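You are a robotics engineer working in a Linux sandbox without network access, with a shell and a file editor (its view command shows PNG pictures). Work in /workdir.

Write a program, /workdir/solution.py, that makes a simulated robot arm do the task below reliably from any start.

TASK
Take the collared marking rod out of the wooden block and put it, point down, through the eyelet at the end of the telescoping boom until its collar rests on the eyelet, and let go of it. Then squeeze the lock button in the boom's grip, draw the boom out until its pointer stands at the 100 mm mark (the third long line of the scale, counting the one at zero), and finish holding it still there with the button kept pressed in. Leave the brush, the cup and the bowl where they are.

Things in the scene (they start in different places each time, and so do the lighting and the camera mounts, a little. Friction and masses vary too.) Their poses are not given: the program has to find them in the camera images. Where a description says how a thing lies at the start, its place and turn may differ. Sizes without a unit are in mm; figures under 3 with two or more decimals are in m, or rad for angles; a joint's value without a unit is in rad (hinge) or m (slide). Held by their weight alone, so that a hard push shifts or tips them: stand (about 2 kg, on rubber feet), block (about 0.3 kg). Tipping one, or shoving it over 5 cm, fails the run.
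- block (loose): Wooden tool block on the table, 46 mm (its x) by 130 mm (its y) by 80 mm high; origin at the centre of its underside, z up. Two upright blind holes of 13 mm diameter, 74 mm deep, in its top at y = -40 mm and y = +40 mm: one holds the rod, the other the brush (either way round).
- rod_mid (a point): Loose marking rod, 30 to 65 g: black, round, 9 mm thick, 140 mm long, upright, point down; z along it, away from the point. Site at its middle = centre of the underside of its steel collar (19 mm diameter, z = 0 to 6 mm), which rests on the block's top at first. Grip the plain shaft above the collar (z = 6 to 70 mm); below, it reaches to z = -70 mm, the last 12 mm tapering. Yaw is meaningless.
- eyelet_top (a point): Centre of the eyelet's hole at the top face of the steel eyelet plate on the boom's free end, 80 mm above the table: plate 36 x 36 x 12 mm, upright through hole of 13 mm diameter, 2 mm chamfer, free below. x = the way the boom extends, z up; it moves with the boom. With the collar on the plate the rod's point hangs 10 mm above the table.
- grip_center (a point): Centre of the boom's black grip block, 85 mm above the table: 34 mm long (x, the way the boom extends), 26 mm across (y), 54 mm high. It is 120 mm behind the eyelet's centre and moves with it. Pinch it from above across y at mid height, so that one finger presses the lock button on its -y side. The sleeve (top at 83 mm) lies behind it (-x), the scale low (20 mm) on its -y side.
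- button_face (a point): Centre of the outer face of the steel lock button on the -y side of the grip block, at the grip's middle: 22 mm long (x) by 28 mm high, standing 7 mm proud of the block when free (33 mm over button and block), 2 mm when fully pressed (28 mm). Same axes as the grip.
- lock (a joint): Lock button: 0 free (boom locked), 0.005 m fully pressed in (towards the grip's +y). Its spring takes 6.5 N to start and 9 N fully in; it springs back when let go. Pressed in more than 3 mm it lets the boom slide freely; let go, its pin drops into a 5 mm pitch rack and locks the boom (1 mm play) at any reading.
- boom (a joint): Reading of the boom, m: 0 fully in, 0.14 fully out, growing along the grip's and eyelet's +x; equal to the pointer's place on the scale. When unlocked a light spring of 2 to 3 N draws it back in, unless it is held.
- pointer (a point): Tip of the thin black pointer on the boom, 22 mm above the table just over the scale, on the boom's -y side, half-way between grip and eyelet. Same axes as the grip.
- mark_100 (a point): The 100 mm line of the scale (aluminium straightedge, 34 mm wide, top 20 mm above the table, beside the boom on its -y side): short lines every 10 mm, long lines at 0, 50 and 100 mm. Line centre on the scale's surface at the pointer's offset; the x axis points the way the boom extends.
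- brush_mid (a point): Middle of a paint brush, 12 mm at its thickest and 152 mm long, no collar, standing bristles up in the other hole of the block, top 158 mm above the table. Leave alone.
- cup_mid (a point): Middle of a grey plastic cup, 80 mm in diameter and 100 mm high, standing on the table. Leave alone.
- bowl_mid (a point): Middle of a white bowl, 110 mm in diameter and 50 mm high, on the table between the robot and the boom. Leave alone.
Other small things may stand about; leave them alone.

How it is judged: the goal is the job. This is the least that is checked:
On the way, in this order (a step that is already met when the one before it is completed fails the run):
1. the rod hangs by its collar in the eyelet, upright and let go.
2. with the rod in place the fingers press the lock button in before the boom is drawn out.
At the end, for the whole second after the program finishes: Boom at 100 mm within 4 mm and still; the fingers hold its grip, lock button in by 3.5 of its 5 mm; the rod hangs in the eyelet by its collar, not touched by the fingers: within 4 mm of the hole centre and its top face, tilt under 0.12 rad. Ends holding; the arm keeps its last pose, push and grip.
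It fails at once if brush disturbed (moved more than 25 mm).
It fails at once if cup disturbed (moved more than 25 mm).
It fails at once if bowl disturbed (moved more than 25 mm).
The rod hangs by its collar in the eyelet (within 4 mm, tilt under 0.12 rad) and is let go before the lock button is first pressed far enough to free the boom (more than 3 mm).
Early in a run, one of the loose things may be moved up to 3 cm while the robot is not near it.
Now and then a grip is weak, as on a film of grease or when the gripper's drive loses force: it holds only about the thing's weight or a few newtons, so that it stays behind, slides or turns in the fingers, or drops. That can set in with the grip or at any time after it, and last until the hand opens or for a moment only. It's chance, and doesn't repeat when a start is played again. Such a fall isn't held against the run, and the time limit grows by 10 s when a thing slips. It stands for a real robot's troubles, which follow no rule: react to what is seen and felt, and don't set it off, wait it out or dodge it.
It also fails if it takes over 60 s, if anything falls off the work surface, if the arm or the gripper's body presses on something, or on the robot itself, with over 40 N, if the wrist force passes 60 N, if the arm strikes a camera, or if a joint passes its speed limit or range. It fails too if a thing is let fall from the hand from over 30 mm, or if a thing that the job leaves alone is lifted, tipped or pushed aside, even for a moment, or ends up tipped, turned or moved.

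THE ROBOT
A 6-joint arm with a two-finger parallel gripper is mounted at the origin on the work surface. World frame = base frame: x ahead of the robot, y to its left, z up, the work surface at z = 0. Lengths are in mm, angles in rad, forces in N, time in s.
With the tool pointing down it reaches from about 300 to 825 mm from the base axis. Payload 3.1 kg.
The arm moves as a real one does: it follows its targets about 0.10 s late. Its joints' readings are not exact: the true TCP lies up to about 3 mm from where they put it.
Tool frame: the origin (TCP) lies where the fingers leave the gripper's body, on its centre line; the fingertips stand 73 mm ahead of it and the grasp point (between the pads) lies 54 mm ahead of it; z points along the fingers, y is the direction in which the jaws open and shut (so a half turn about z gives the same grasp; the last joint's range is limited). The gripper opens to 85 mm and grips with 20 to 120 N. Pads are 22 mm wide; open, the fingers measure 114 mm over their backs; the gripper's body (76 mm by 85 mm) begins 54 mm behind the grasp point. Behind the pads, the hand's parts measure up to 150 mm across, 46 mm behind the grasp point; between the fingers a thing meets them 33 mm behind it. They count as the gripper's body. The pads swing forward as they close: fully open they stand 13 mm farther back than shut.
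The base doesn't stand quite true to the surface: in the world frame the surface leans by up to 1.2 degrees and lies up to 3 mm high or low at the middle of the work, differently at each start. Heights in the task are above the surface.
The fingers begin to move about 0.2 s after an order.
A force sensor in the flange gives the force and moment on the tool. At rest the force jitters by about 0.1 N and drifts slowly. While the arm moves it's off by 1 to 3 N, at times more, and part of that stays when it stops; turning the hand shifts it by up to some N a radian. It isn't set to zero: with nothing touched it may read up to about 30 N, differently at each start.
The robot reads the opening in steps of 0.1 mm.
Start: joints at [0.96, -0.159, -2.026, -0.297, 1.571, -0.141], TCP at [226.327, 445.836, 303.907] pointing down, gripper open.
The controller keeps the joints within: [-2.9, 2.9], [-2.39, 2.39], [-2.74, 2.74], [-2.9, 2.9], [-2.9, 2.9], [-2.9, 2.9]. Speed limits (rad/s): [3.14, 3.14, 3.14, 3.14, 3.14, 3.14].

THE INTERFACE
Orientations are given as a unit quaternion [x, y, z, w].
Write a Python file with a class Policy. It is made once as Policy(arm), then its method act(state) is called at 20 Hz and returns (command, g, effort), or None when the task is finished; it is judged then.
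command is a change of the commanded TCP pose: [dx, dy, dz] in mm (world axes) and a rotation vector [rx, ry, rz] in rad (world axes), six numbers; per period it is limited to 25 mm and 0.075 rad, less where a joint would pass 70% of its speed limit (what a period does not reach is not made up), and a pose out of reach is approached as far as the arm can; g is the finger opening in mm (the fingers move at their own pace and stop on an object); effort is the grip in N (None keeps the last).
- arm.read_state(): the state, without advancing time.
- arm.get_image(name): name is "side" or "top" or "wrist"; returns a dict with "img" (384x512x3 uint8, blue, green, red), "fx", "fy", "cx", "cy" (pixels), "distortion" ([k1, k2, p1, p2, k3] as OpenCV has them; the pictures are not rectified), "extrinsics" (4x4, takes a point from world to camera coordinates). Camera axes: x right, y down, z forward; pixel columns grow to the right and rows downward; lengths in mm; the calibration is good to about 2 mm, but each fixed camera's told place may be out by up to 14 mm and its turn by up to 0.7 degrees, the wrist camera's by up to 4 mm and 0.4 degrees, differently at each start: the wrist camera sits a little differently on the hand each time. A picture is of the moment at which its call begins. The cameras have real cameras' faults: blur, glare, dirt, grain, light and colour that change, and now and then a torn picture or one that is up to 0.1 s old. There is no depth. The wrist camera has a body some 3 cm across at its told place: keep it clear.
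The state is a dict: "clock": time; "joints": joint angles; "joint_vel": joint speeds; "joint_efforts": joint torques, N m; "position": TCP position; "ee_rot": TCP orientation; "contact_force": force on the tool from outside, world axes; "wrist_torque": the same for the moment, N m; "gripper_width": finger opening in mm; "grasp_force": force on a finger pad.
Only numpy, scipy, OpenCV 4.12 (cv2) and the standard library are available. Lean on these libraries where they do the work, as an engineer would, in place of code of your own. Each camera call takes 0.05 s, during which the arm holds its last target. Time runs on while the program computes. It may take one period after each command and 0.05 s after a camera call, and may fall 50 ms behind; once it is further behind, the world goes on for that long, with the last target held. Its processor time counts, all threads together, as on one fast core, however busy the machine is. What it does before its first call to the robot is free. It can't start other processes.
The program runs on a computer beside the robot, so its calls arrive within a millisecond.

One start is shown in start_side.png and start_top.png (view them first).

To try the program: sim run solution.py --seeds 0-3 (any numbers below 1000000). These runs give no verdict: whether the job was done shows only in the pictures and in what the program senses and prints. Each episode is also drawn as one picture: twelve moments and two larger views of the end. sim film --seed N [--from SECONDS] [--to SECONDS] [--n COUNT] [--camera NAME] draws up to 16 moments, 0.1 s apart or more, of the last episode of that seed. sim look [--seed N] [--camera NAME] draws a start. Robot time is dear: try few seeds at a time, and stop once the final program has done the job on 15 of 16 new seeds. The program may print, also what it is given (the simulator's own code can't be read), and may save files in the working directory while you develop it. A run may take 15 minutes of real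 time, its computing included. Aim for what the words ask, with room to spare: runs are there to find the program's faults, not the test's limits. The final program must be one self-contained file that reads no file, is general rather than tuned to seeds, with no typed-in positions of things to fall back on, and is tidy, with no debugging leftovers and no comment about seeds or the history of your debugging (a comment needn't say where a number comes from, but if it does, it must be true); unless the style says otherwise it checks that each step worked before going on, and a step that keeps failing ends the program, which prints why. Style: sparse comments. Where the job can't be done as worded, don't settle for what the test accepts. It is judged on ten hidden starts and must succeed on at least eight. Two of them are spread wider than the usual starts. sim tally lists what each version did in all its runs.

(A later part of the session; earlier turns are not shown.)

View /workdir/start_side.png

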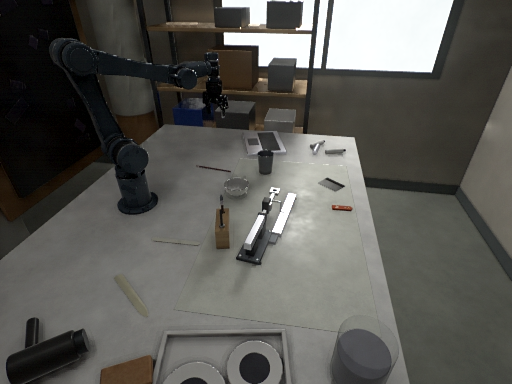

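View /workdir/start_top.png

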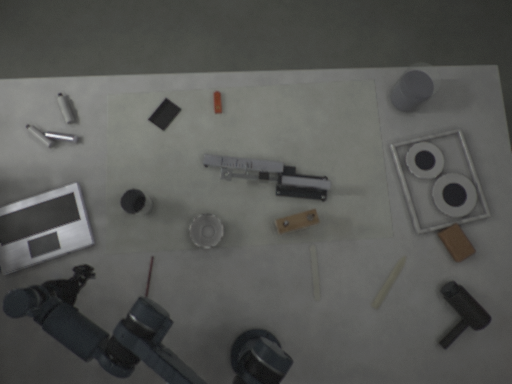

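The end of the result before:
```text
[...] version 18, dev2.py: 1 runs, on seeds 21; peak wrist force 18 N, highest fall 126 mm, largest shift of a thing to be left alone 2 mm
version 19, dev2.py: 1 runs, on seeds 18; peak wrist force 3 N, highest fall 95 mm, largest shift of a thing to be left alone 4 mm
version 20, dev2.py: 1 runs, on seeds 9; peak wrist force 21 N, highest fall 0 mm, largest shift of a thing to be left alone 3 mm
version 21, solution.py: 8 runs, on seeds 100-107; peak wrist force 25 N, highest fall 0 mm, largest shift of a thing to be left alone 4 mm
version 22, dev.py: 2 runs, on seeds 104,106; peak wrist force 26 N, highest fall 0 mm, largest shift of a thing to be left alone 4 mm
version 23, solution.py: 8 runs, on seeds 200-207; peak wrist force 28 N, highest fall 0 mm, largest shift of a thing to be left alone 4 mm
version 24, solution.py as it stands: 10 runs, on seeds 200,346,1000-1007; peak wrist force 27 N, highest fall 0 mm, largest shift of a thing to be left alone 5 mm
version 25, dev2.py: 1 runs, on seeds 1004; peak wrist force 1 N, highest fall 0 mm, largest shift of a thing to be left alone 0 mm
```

```bash
cd /workdir && sed -n 318,546p work.py; cat exp.py; cat shim.py
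```

```text
    def over_table(self, xy, height):
        return np.r_[xy, self.pose[2] - (xy - self.pose[:2]) @ self.up[:2] + height]

    def boxes(self):
        r = self.reading
        return [(-255, -88, -61, 39, 20), (-255, -88, -14, 14, 85), (-107, 168, -74, -38, 20),
                (-88, r + 78, -18, 18, 80), (r - 5, r + 5, -45, 0, 80), (r - 77, r - 43, -20, 13, 112)]

    def outline(self, boom):
        return place(self.frame, np.vstack([SCALE, boom + np.r_[self.reading, np.zeros(6)]]))


class HeldRod:
    """The rod in the tool frame: where its axis crosses the pads, how far below that its collar is, its tilt."""

    def __init__(self, p):
        self.p = np.array(p, float)
        x, y, hang, self.tilt = p
        self.axis = -np.array([np.sin(self.tilt), 0, np.cos(self.tilt)])
        self.collar = GRASP_POINT + [x, y, 0] - hang * self.axis
        self.slanted = self.tilt > SCOOP_PITCH / 2

    def outline(self, view):
        side = unit(np.cross(self.axis, view.mount - self.collar))
        T = np.eye(4)
        T[:3] = np.c_[np.cross(side, self.axis), side, self.axis, self.collar]
        return place(view.hand @ T, ROD_FROM_ASIDE if self.slanted else ROD_FROM_ABOVE)


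def find_camera_shift(view):
    """How far the wrist camera sits from its told place, from the open pads."""
    shift, on_edge = fit(view, "grey", lambda d: place(view.hand @ frame(-d), OPEN_PADS), np.zeros(3), [3, 3, 3],
                         (14, 8, 4, 2, 1.5), 0.03)
    LOG("shift", view, place(view.hand @ frame(-shift), OPEN_PADS), on_edge, shift, on_edge.mean())
    if on_edge.mean() < 0.7 or np.abs(shift).max() > 6:
        raise Setback("the finger pads were not made out")
    return shift


def find_stand(view, guess, span, turn, readings, boom=BOOM):
    _, pose = search(view, SCALE_MARKS, guess.pose[:3], span, guess.yaw + np.arange(-turn, turn + 0.01, 0.035), 1)
    lean = guess.pose[4:]
    pose, _ = fit(view, "grey", lambda p: place(frame(p[:3], p[3], *lean), SCALE), pose, [5, 5, 8, 0.05])
    pose = np.r_[pose, lean]
    scores = edge_scores(view, "light", [Stand(pose, r).outline(boom)[len(SCALE):] for r in readings], 0.08)
    p, on_edge = fit(view, "grey", lambda p: Stand(p[:6], p[6]).outline(boom), np.r_[pose, readings[scores.argmax()]],
                     [5, 5, 8, 0.05, 0.005, 0.005, 3], (3, 2, 1.5))
    LOG("stand", view, Stand(p[:6], p[6]).outline(boom), on_edge, p[:3], np.degrees(p[3:6]), p[6], on_edge[:len(SCALE)].mean(), on_edge[len(SCALE):].mean(), np.max(scores[abs(readings-p[6])>3],initial=0)/scores.max())
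    if on_edge[:len(SCALE)].mean() < 0.3 or on_edge[len(SCALE):].mean() < 0.25:
        raise Setback("the scale and the boom were not made out")
    return Stand(p[:6], p[6])


def find_block(view, guess):
    _, pose = search(view, BLOCK_TOP, guess[:3], 70, guess[3] + np.arange(-0.35, 0.36, 0.05), 2)
    pose, on_edge = fit(view, "warmth", lambda p: place(frame(p[:3], p[3]), BLOCK), pose, [5, 5, 8, 0.05], (5, 3, 2), 0.02)
    LOG("block", view, place(frame(pose[:3], pose[3]), BLOCK), on_edge, pose, on_edge.mean())
    if on_edge.mean() < 0.55:
        raise Setback("the block was not made out")
    return pose


def find_collar(view, hole):
    """How clearly a collar shows on the wood around a hole, and the centre of its underside."""
    towards = view.centre - hole
    angles = np.arctan2(towards[1], towards[0]) + np.linspace(-2, 2, 24)
    centres = hole + np.mgrid[-3:3.1:0.5, -3:3.1:0.5, 0:1].reshape(3, -1).T

    def wood(radius):
        return view.sample("wood", view.project(centres[:, None] + arc(radius, 5, angles, DARK)[:, :3])).mean(axis=1)

    scores = np.nan_to_num((wood(12) - wood(8.3)) / np.maximum(wood(12), 0.3))
    rim = arc(9.5, 4, angles, DARK)
    xy, _ = fit(view, "warmth", lambda p: place(frame(np.r_[p, hole[2]]), rim), centres[scores.argmax(), :2],
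                [1.5, 1.5], (2.5, 1.5), 0.02)
    LOG("collar", view, place(frame(np.r_[xy, hole[2]]), rim), _, scores.max(), xy - hole[:2], _.mean())
    return scores.max(), np.r_[xy, hole[2]]


def find_held_rod(view, guess):
    """The rod as it now sits in the fingers, or the guess if it does not show clearly."""
    grid = [HeldRod(guess.p + [0, 0, slide, tilt])
            for slide in np.arange(-6, 44, 1.5) for tilt in np.arange(-0.15, 0.2, 0.015)]
    scores = edge_scores(view, "light", [rod.outline(view) for rod in grid], 0.2)
    p, on_edge = fit(view, "grey", lambda p: HeldRod(p).outline(view), grid[scores.argmax()].p, [0.3, 1, 3, 0.03], (2, 1.5))
    LOG("held", view, HeldRod(p).outline(view), on_edge, p[:3], p[3]*100, scores.max(), on_edge.mean())
    return HeldRod(p) if on_edge.mean() > 0.5 else guess


def collar_slide(before, after, rod):
    """How many pixels the collar has moved in the hand between two views."""
    u, v = before.project(apply(before.hand, rod.collar + 6 * rod.axis)).astype(int)
    match = cv2.matchTemplate(after.light[v - 40:v + 3, u - 16:u + 16], before.light[v - 16:v, u - 11:u + 11],
                              cv2.TM_CCOEFF_NORMED)
    LOG("slid", after, None, None, cv2.minMaxLoc(match)[3], match.max())
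    return abs(cv2.minMaxLoc(match)[3][1] - 24)


def rod_hangs(view, stand):
    """Whether the rod's black top stands over the eyelet, as high as it does with the collar resting."""
    def outline(offset):
        return place(stand.frame @ frame(np.r_[offset + [stand.reading + 60, 0], EYELET_HEIGHT]), ROD_TOP)

    offsets = np.mgrid[-5:6, -5:6].reshape(2, -1).T
    scores = edge_scores(view, "light", [outline(offset) for offset in offsets], 0.2)
    _, on_edge = fit(view, "grey", outline, offsets[scores.argmax()], [2, 2], (2, 1.5), 0.025)
    LOG("hangs", view, outline(_), on_edge, _, scores.max(), on_edge.mean())
    return on_edge.mean() > 0.8


def spot_fallen_rod(view, stand, centre, span):
    """Rough [x, y, z, yaw] of a thin dark bar on the table beside the stand, or None."""
    view.bars[view.fingers_row:] = 0
    for x, y, z in (((-260, 165), (-76, -36), (0, 20)), ((-260, stand.reading + 40), (-40, 10), (0, 112))):
        corners = view.project(apply(stand.frame, np.reshape(np.meshgrid(x, y, z), (3, -1)).T))
        cv2.fillConvexPoly(view.bars, cv2.convexHull(corners.astype(np.int32)), 0)
    score, pose = search(view, ROD_FROM_AFAR, stand.over_table(centre[:2], 8), span, np.radians(np.arange(0, 180, 3)), 2)
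    LOG("spot", view, place(frame(pose[:3], pose[3]), rectangle(70, 5, 0, 0)), None, score, pose)
    return pose if score > 0.25 else None


def find_fallen_rod(view, rough):
    """The collar of a lying rod and the heading of its point."""
    turns = np.radians(np.arange(-4, 5))
    score, pose = search(view, LYING_ROD, rough[:3], 80, rough[3] + np.r_[turns, turns + np.pi], 0.5)
    LOG("lying", view, place(frame(pose[:3], pose[3]), np.vstack([rectangle(70, 5, 0, 0)[:30], line((0,0,0),(70,0,0),0)])), None, score, pose, search(view, LYING_ROD, rough[:3], 80, pose[3] + turns + np.pi, 0.5)[0])
    if score < 0.6:
        raise Setback("what lies on the table does not look like the rod")
    return pose[:3], pose[3]


def touches(points, T, boxes, margin=4):
    """Whether any point lies in or under a box (x0, x1, y0, y1, top) of frame T."""
    x, y, z = apply(np.linalg.inv(T), points).T
    return any(((x0 - margin < x) & (x < x1 + margin) & (y0 - margin < y) & (y < y1 + margin) & (z < top + margin)).any()
               for x0, x1, y0, y1, top in boxes)


def room_for_hand(view, collar, heading):
    """Whether the table shows no sharp outlines where the slanted hand will be, behind the rod's blunt end."""
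    back, side = np.mgrid[85:190:1.0, -50:51:1.0]
    points = np.stack([-back, side, back - 75], axis=-1)
    pixels = view.project(apply(frame(collar, heading), points))
    patch = np.where(pixels[..., 1] < view.fingers_row, view.sample("light", pixels), np.nan)
    slope = np.nan_to_num(np.hypot(*np.gradient(cv2.GaussianBlur(patch, (0, 0), 1))))
    LOG("room", None, None, None, (slope > 0.08).sum(), slope.max())
    return (slope > 0.08).sum() < 250


# ---------------------------------------------------------------- the job

class Policy:
    def __init__(self, arm):
        self.arm = arm
        self.steps = self.run()
        self.position, self.rotation = START_POSITION, pointing_down(START_YAW)
        self.opening = OPEN
        self.camera_shift = np.zeros(3)
        self.block = self.rod = None
        self.rod_out = False

    def act(self, state):
        self.state = state
        try:
            return next(self.steps, None)
        except Failure as failure:
            print("Gave up:", failure)
            return None

    def run(self):
        self.camera_mount = self.look().mount
        view = self.look("top")
        self.block_guesses = guesses(view, BLOCK_FROM_AFAR, [500, 0, 0], 400, np.radians(np.arange(0, 180, 10)))
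        self.stand_guesses = guesses(view, STAND_FROM_AFAR, [550, 0, 0], 350, np.radians(np.arange(-180, 180, 5)))
        yield from self.persist(self.survey, "finding the stand")
        yield from self.persist(self.hang_rod, "hanging the rod in the eyelet")
        yield from self.persist(self.draw_boom, "drawing the boom out")
        print(f"Done: the rod hangs in the eyelet and the boom is held at {self.stand.reading:.1f} mm.")

    def persist(self, step, name):
        for self.attempt, self.detour in enumerate(DETOURS):
            try:
                return (yield from step())
            except Setback as setback:
                reason = str(setback)
                print(f"{self.state['clock']:.1f} s, {name}: {reason}")
        raise Failure(f"{name} failed {len(DETOURS)} times; last, {reason}")

    # Motion

    def command(self, position, rotation=None):
        rotation = self.rotation if rotation is None else rotation
        change = np.r_[position - self.position, (rotation * self.rotation.inv()).as_rotvec()]
        self.position, self.rotation = position, rotation
        yield change, self.opening, GRIP_FORCE

    def wait(self, seconds):
        for _ in range(round(seconds / PERIOD)):
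            yield from self.command(self.position)

    def move(self, position, rotation=None, speed=300.0, limit=np.inf):
        """A smooth straight move, which backs off if the force changes by more than limit."""
        start, start_rotation, start_force = self.position, self.rotation, np.array(self.state["contact_force"])
        # Blending the angles keeps the last joint from turning the way round that its range forbids.
        angles = hand_angles(start_rotation)
        turn = np.zeros(3) if rotation is None else hand_angles(rotation) - angles
        distance = np.linalg.norm(position - start)
        for s in ramp(max(1.5 * distance / speed, np.sqrt(6 * distance / 900), 1.25 * np.linalg.norm(turn))):
            yield from self.command(start + s * (position - start),
                                    Rotation.from_euler("ZYX", angles + s * turn) * pointing_down(0))
            if np.linalg.norm(self.state["contact_force"] - start_force) > limit:
                yield from self.command(np.array(self.state["position"]))
                yield from self.move(start, start_rotation)
                raise Setback("the hand met something on its way")

    def settle(self):
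        still = 0
        for _ in range(30):
            before = np.array(self.state["position"])
            yield from self.wait(PERIOD)
            still = still + 1 if np.linalg.norm(self.state["position"] - before) < 0.12 else 0
            if still == 3:
                break

    def go_to(self, position, rotation=None, speed=300.0, limit=np.inf):
        """A move through free air that ends at rest."""
        yield from self.move(position, rotation, speed, limit)
        yield from self.settle()
        LOG("  at", None, None, None, self.state["position"] - self.position, np.degrees((Rotation.from_quat(self.state["ee_rot"]) * self.rotation.inv()).as_rotvec()))

def once(self, step, name):
    self.attempt, self.detour = 0, DETOURS[0]
    try: yield from step()
    except Setback as e: print(e)
    raise Failure('stop')
Policy.persist=once


import pickle as _pk, os as _os, time as _time
np.set_printoptions(precision=2, suppress=True, linewidth=260)
_L = []; _P = []
def LOG(tag, view, outline, ok, *a):
    t = _P[0].arm.read_state()['clock'] if _P else 0
    print(f"{t:5.2f}", tag, *[np.round(x, 2) if not isinstance(x, (str, type(None))) else x for x in a])
    if view is not None: _L.append((tag, t, view.raw, outline, ok))
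_vi = View.__init__
def _init(s, shots, hand, shift):
    _vi(s, shots, hand, shift); s.raw = (shots, hand, shift)
View.__init__ = _init
_act = Policy.act
def _a(s, state):
    if not _P:
        _P.append(s); s.key = '%d_%d' % tuple(abs(np.array(state['contact_force'][:2])) * 10)
    w, f = state['gripper_width'], state['grasp_force']
    if s.opening == 0 and hasattr(s, '_w') and (s._f > 25) and (abs(w - s._w) > .6 or f < s._f - 8): print('%5.2f  !! w %.1f->%.1f f %.0f->%.0f' % (state['clock'], s._w, w, s._f, f), state['position'].round())
    s._w, s._f = w, f
    try: r = _act(s, state)
    except Exception:
        import traceback; print(traceback.format_exc()); r = None
    if r is None:
        print('END', round(state['clock'], 1), s.key)
        _pk.dump(_L, open('/workdir/d/run_%s.pkl' % s.key, 'wb'))
    return r
Policy.act = _a
```

```bash
cd /workdir && sim tally | head -5; sim tally --help 2>&1 | head; sim --help 2>&1 | head -30; sim run solution.py --seeds 1008-1011; sim tally | tail -2
```

```text
versions 1-13: 37 runs
version 14, dev2.py: 2 runs, on seeds 16,21; peak wrist force 19 N, highest fall 126 mm, largest shift of a thing to be left alone 3 mm
version 15, dev2.py: 1 runs, on seeds 21; peak wrist force 8 N, highest fall 139 mm, largest shift of a thing to be left alone 2 mm
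version 16, dev2.py: 1 runs, on seeds 21; peak wrist force 3 N, highest fall 108 mm, largest shift of a thing to be left alone 2 mm
version 17, dev2.py: 1 runs, on seeds 21; peak wrist force 9 N, highest fall 139 mm, largest shift of a thing to be left alone 2 mm
usage: sim tally [-h] [program]

positional arguments:
  program

options:
  -h, --help  show this help message and exit
usage: sim [-h] {run,look,film,tally} ...

positional arguments:
  {run,look,film,tally}

options:
  -h, --help            show this help message and exit
seed 1008: ran (31.18 s, 0.68 s of it while the program computed)
  peaks (forces smoothed over 0.04 s; joint_speed as a share of its limit): {'wrist_N': 20.41, 'joint_speed': 0.32}
  printed:
    Done: the rod hangs in the eyelet and the boom is held at 100.0 mm.
seed 1009: ran (30.1 s, 0.6 s of it while the program computed)
  peaks (forces smoothed over 0.04 s; joint_speed as a share of its limit): {'wrist_N': 23.1, 'joint_speed': 0.26}
  printed:
    Done: the rod hangs in the eyelet and the boom is held at 100.4 mm.
seed 1010: stopped at 60.00 s: out of time (60.0 s, 1.6 s of it while the program computed)
  peaks (forces smoothed over 0.04 s; joint_speed as a share of its limit): {'wrist_N': 21.4, 'joint_speed': 0.46}
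  printed:
    20.2 s, hanging the rod in the eyelet: the rod is not in the eyelet
    32.9 s, hanging the rod in the eyelet: the hand met something on its way
    52.2 s, hanging the rod in the eyelet: the hand met something on its way
seed 1011: ran (31.47 s, 0.57 s of it while the program computed)
  peaks (forces smoothed over 0.04 s; joint_speed as a share of its limit): {'wrist_N': 21.68, 'joint_speed': 0.35}
  printed:
    Done: the rod hangs in the eyelet and the boom is held at 100.3 mm.
seed 1008 drawn, picture: /workdir/pics/film_78_1008.png
seed 1009 drawn, picture: /workdir/pics/film_78_1009.png
seed 1010 drawn, picture: /workdir/pics/film_78_1010.png
seed 1011 drawn, picture: /workdir/pics/film_78_1011.png
4 run
version 24, solution.py as it stands: 14 runs, on seeds 200,346,1000-1011; peak wrist force 27 N, highest fall 60 mm, largest shift of a thing to be left alone 15 mm
version 25, dev2.py: 1 runs, on seeds 1004; peak wrist force 1 N, highest fall 0 mm, largest shift of a thing to be left alone 0 mm
```

View /workdir/pics/film_78_1010.png

```bash
cd /workdir && sim film --seed 1010 --from 8 --to 21 --n 16 --camera wrist; sim film --seed 1010 --from 8 --to 21 --n 16 --camera side
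```

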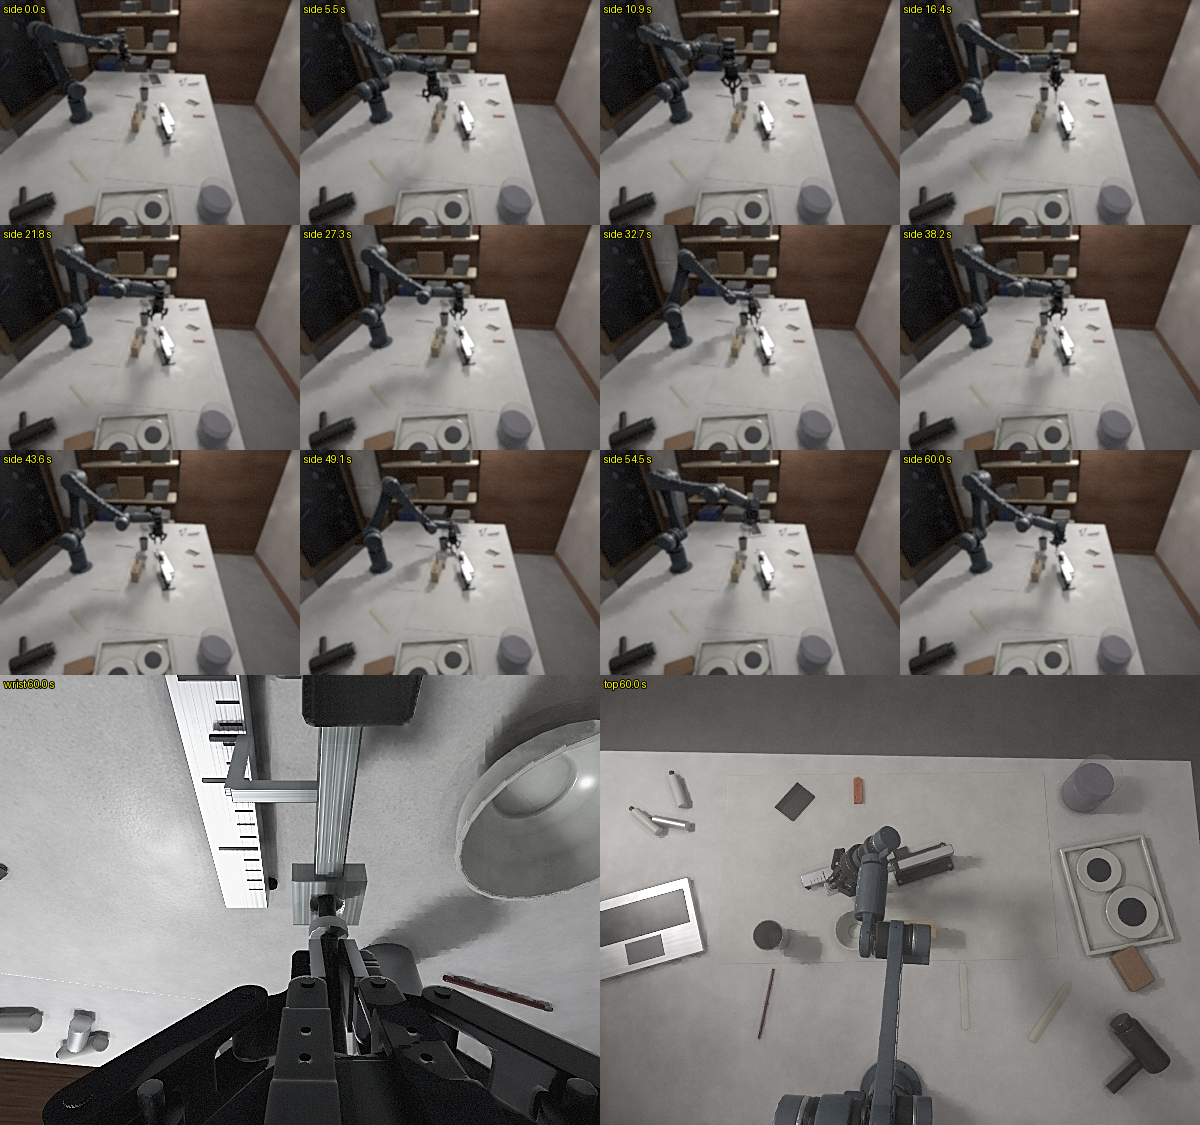

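```text
picture: /workdir/pics/part_3_1010.png
picture: /workdir/pics/part_4_1010.png
```

View /workdir/pics/part_3_1010.png

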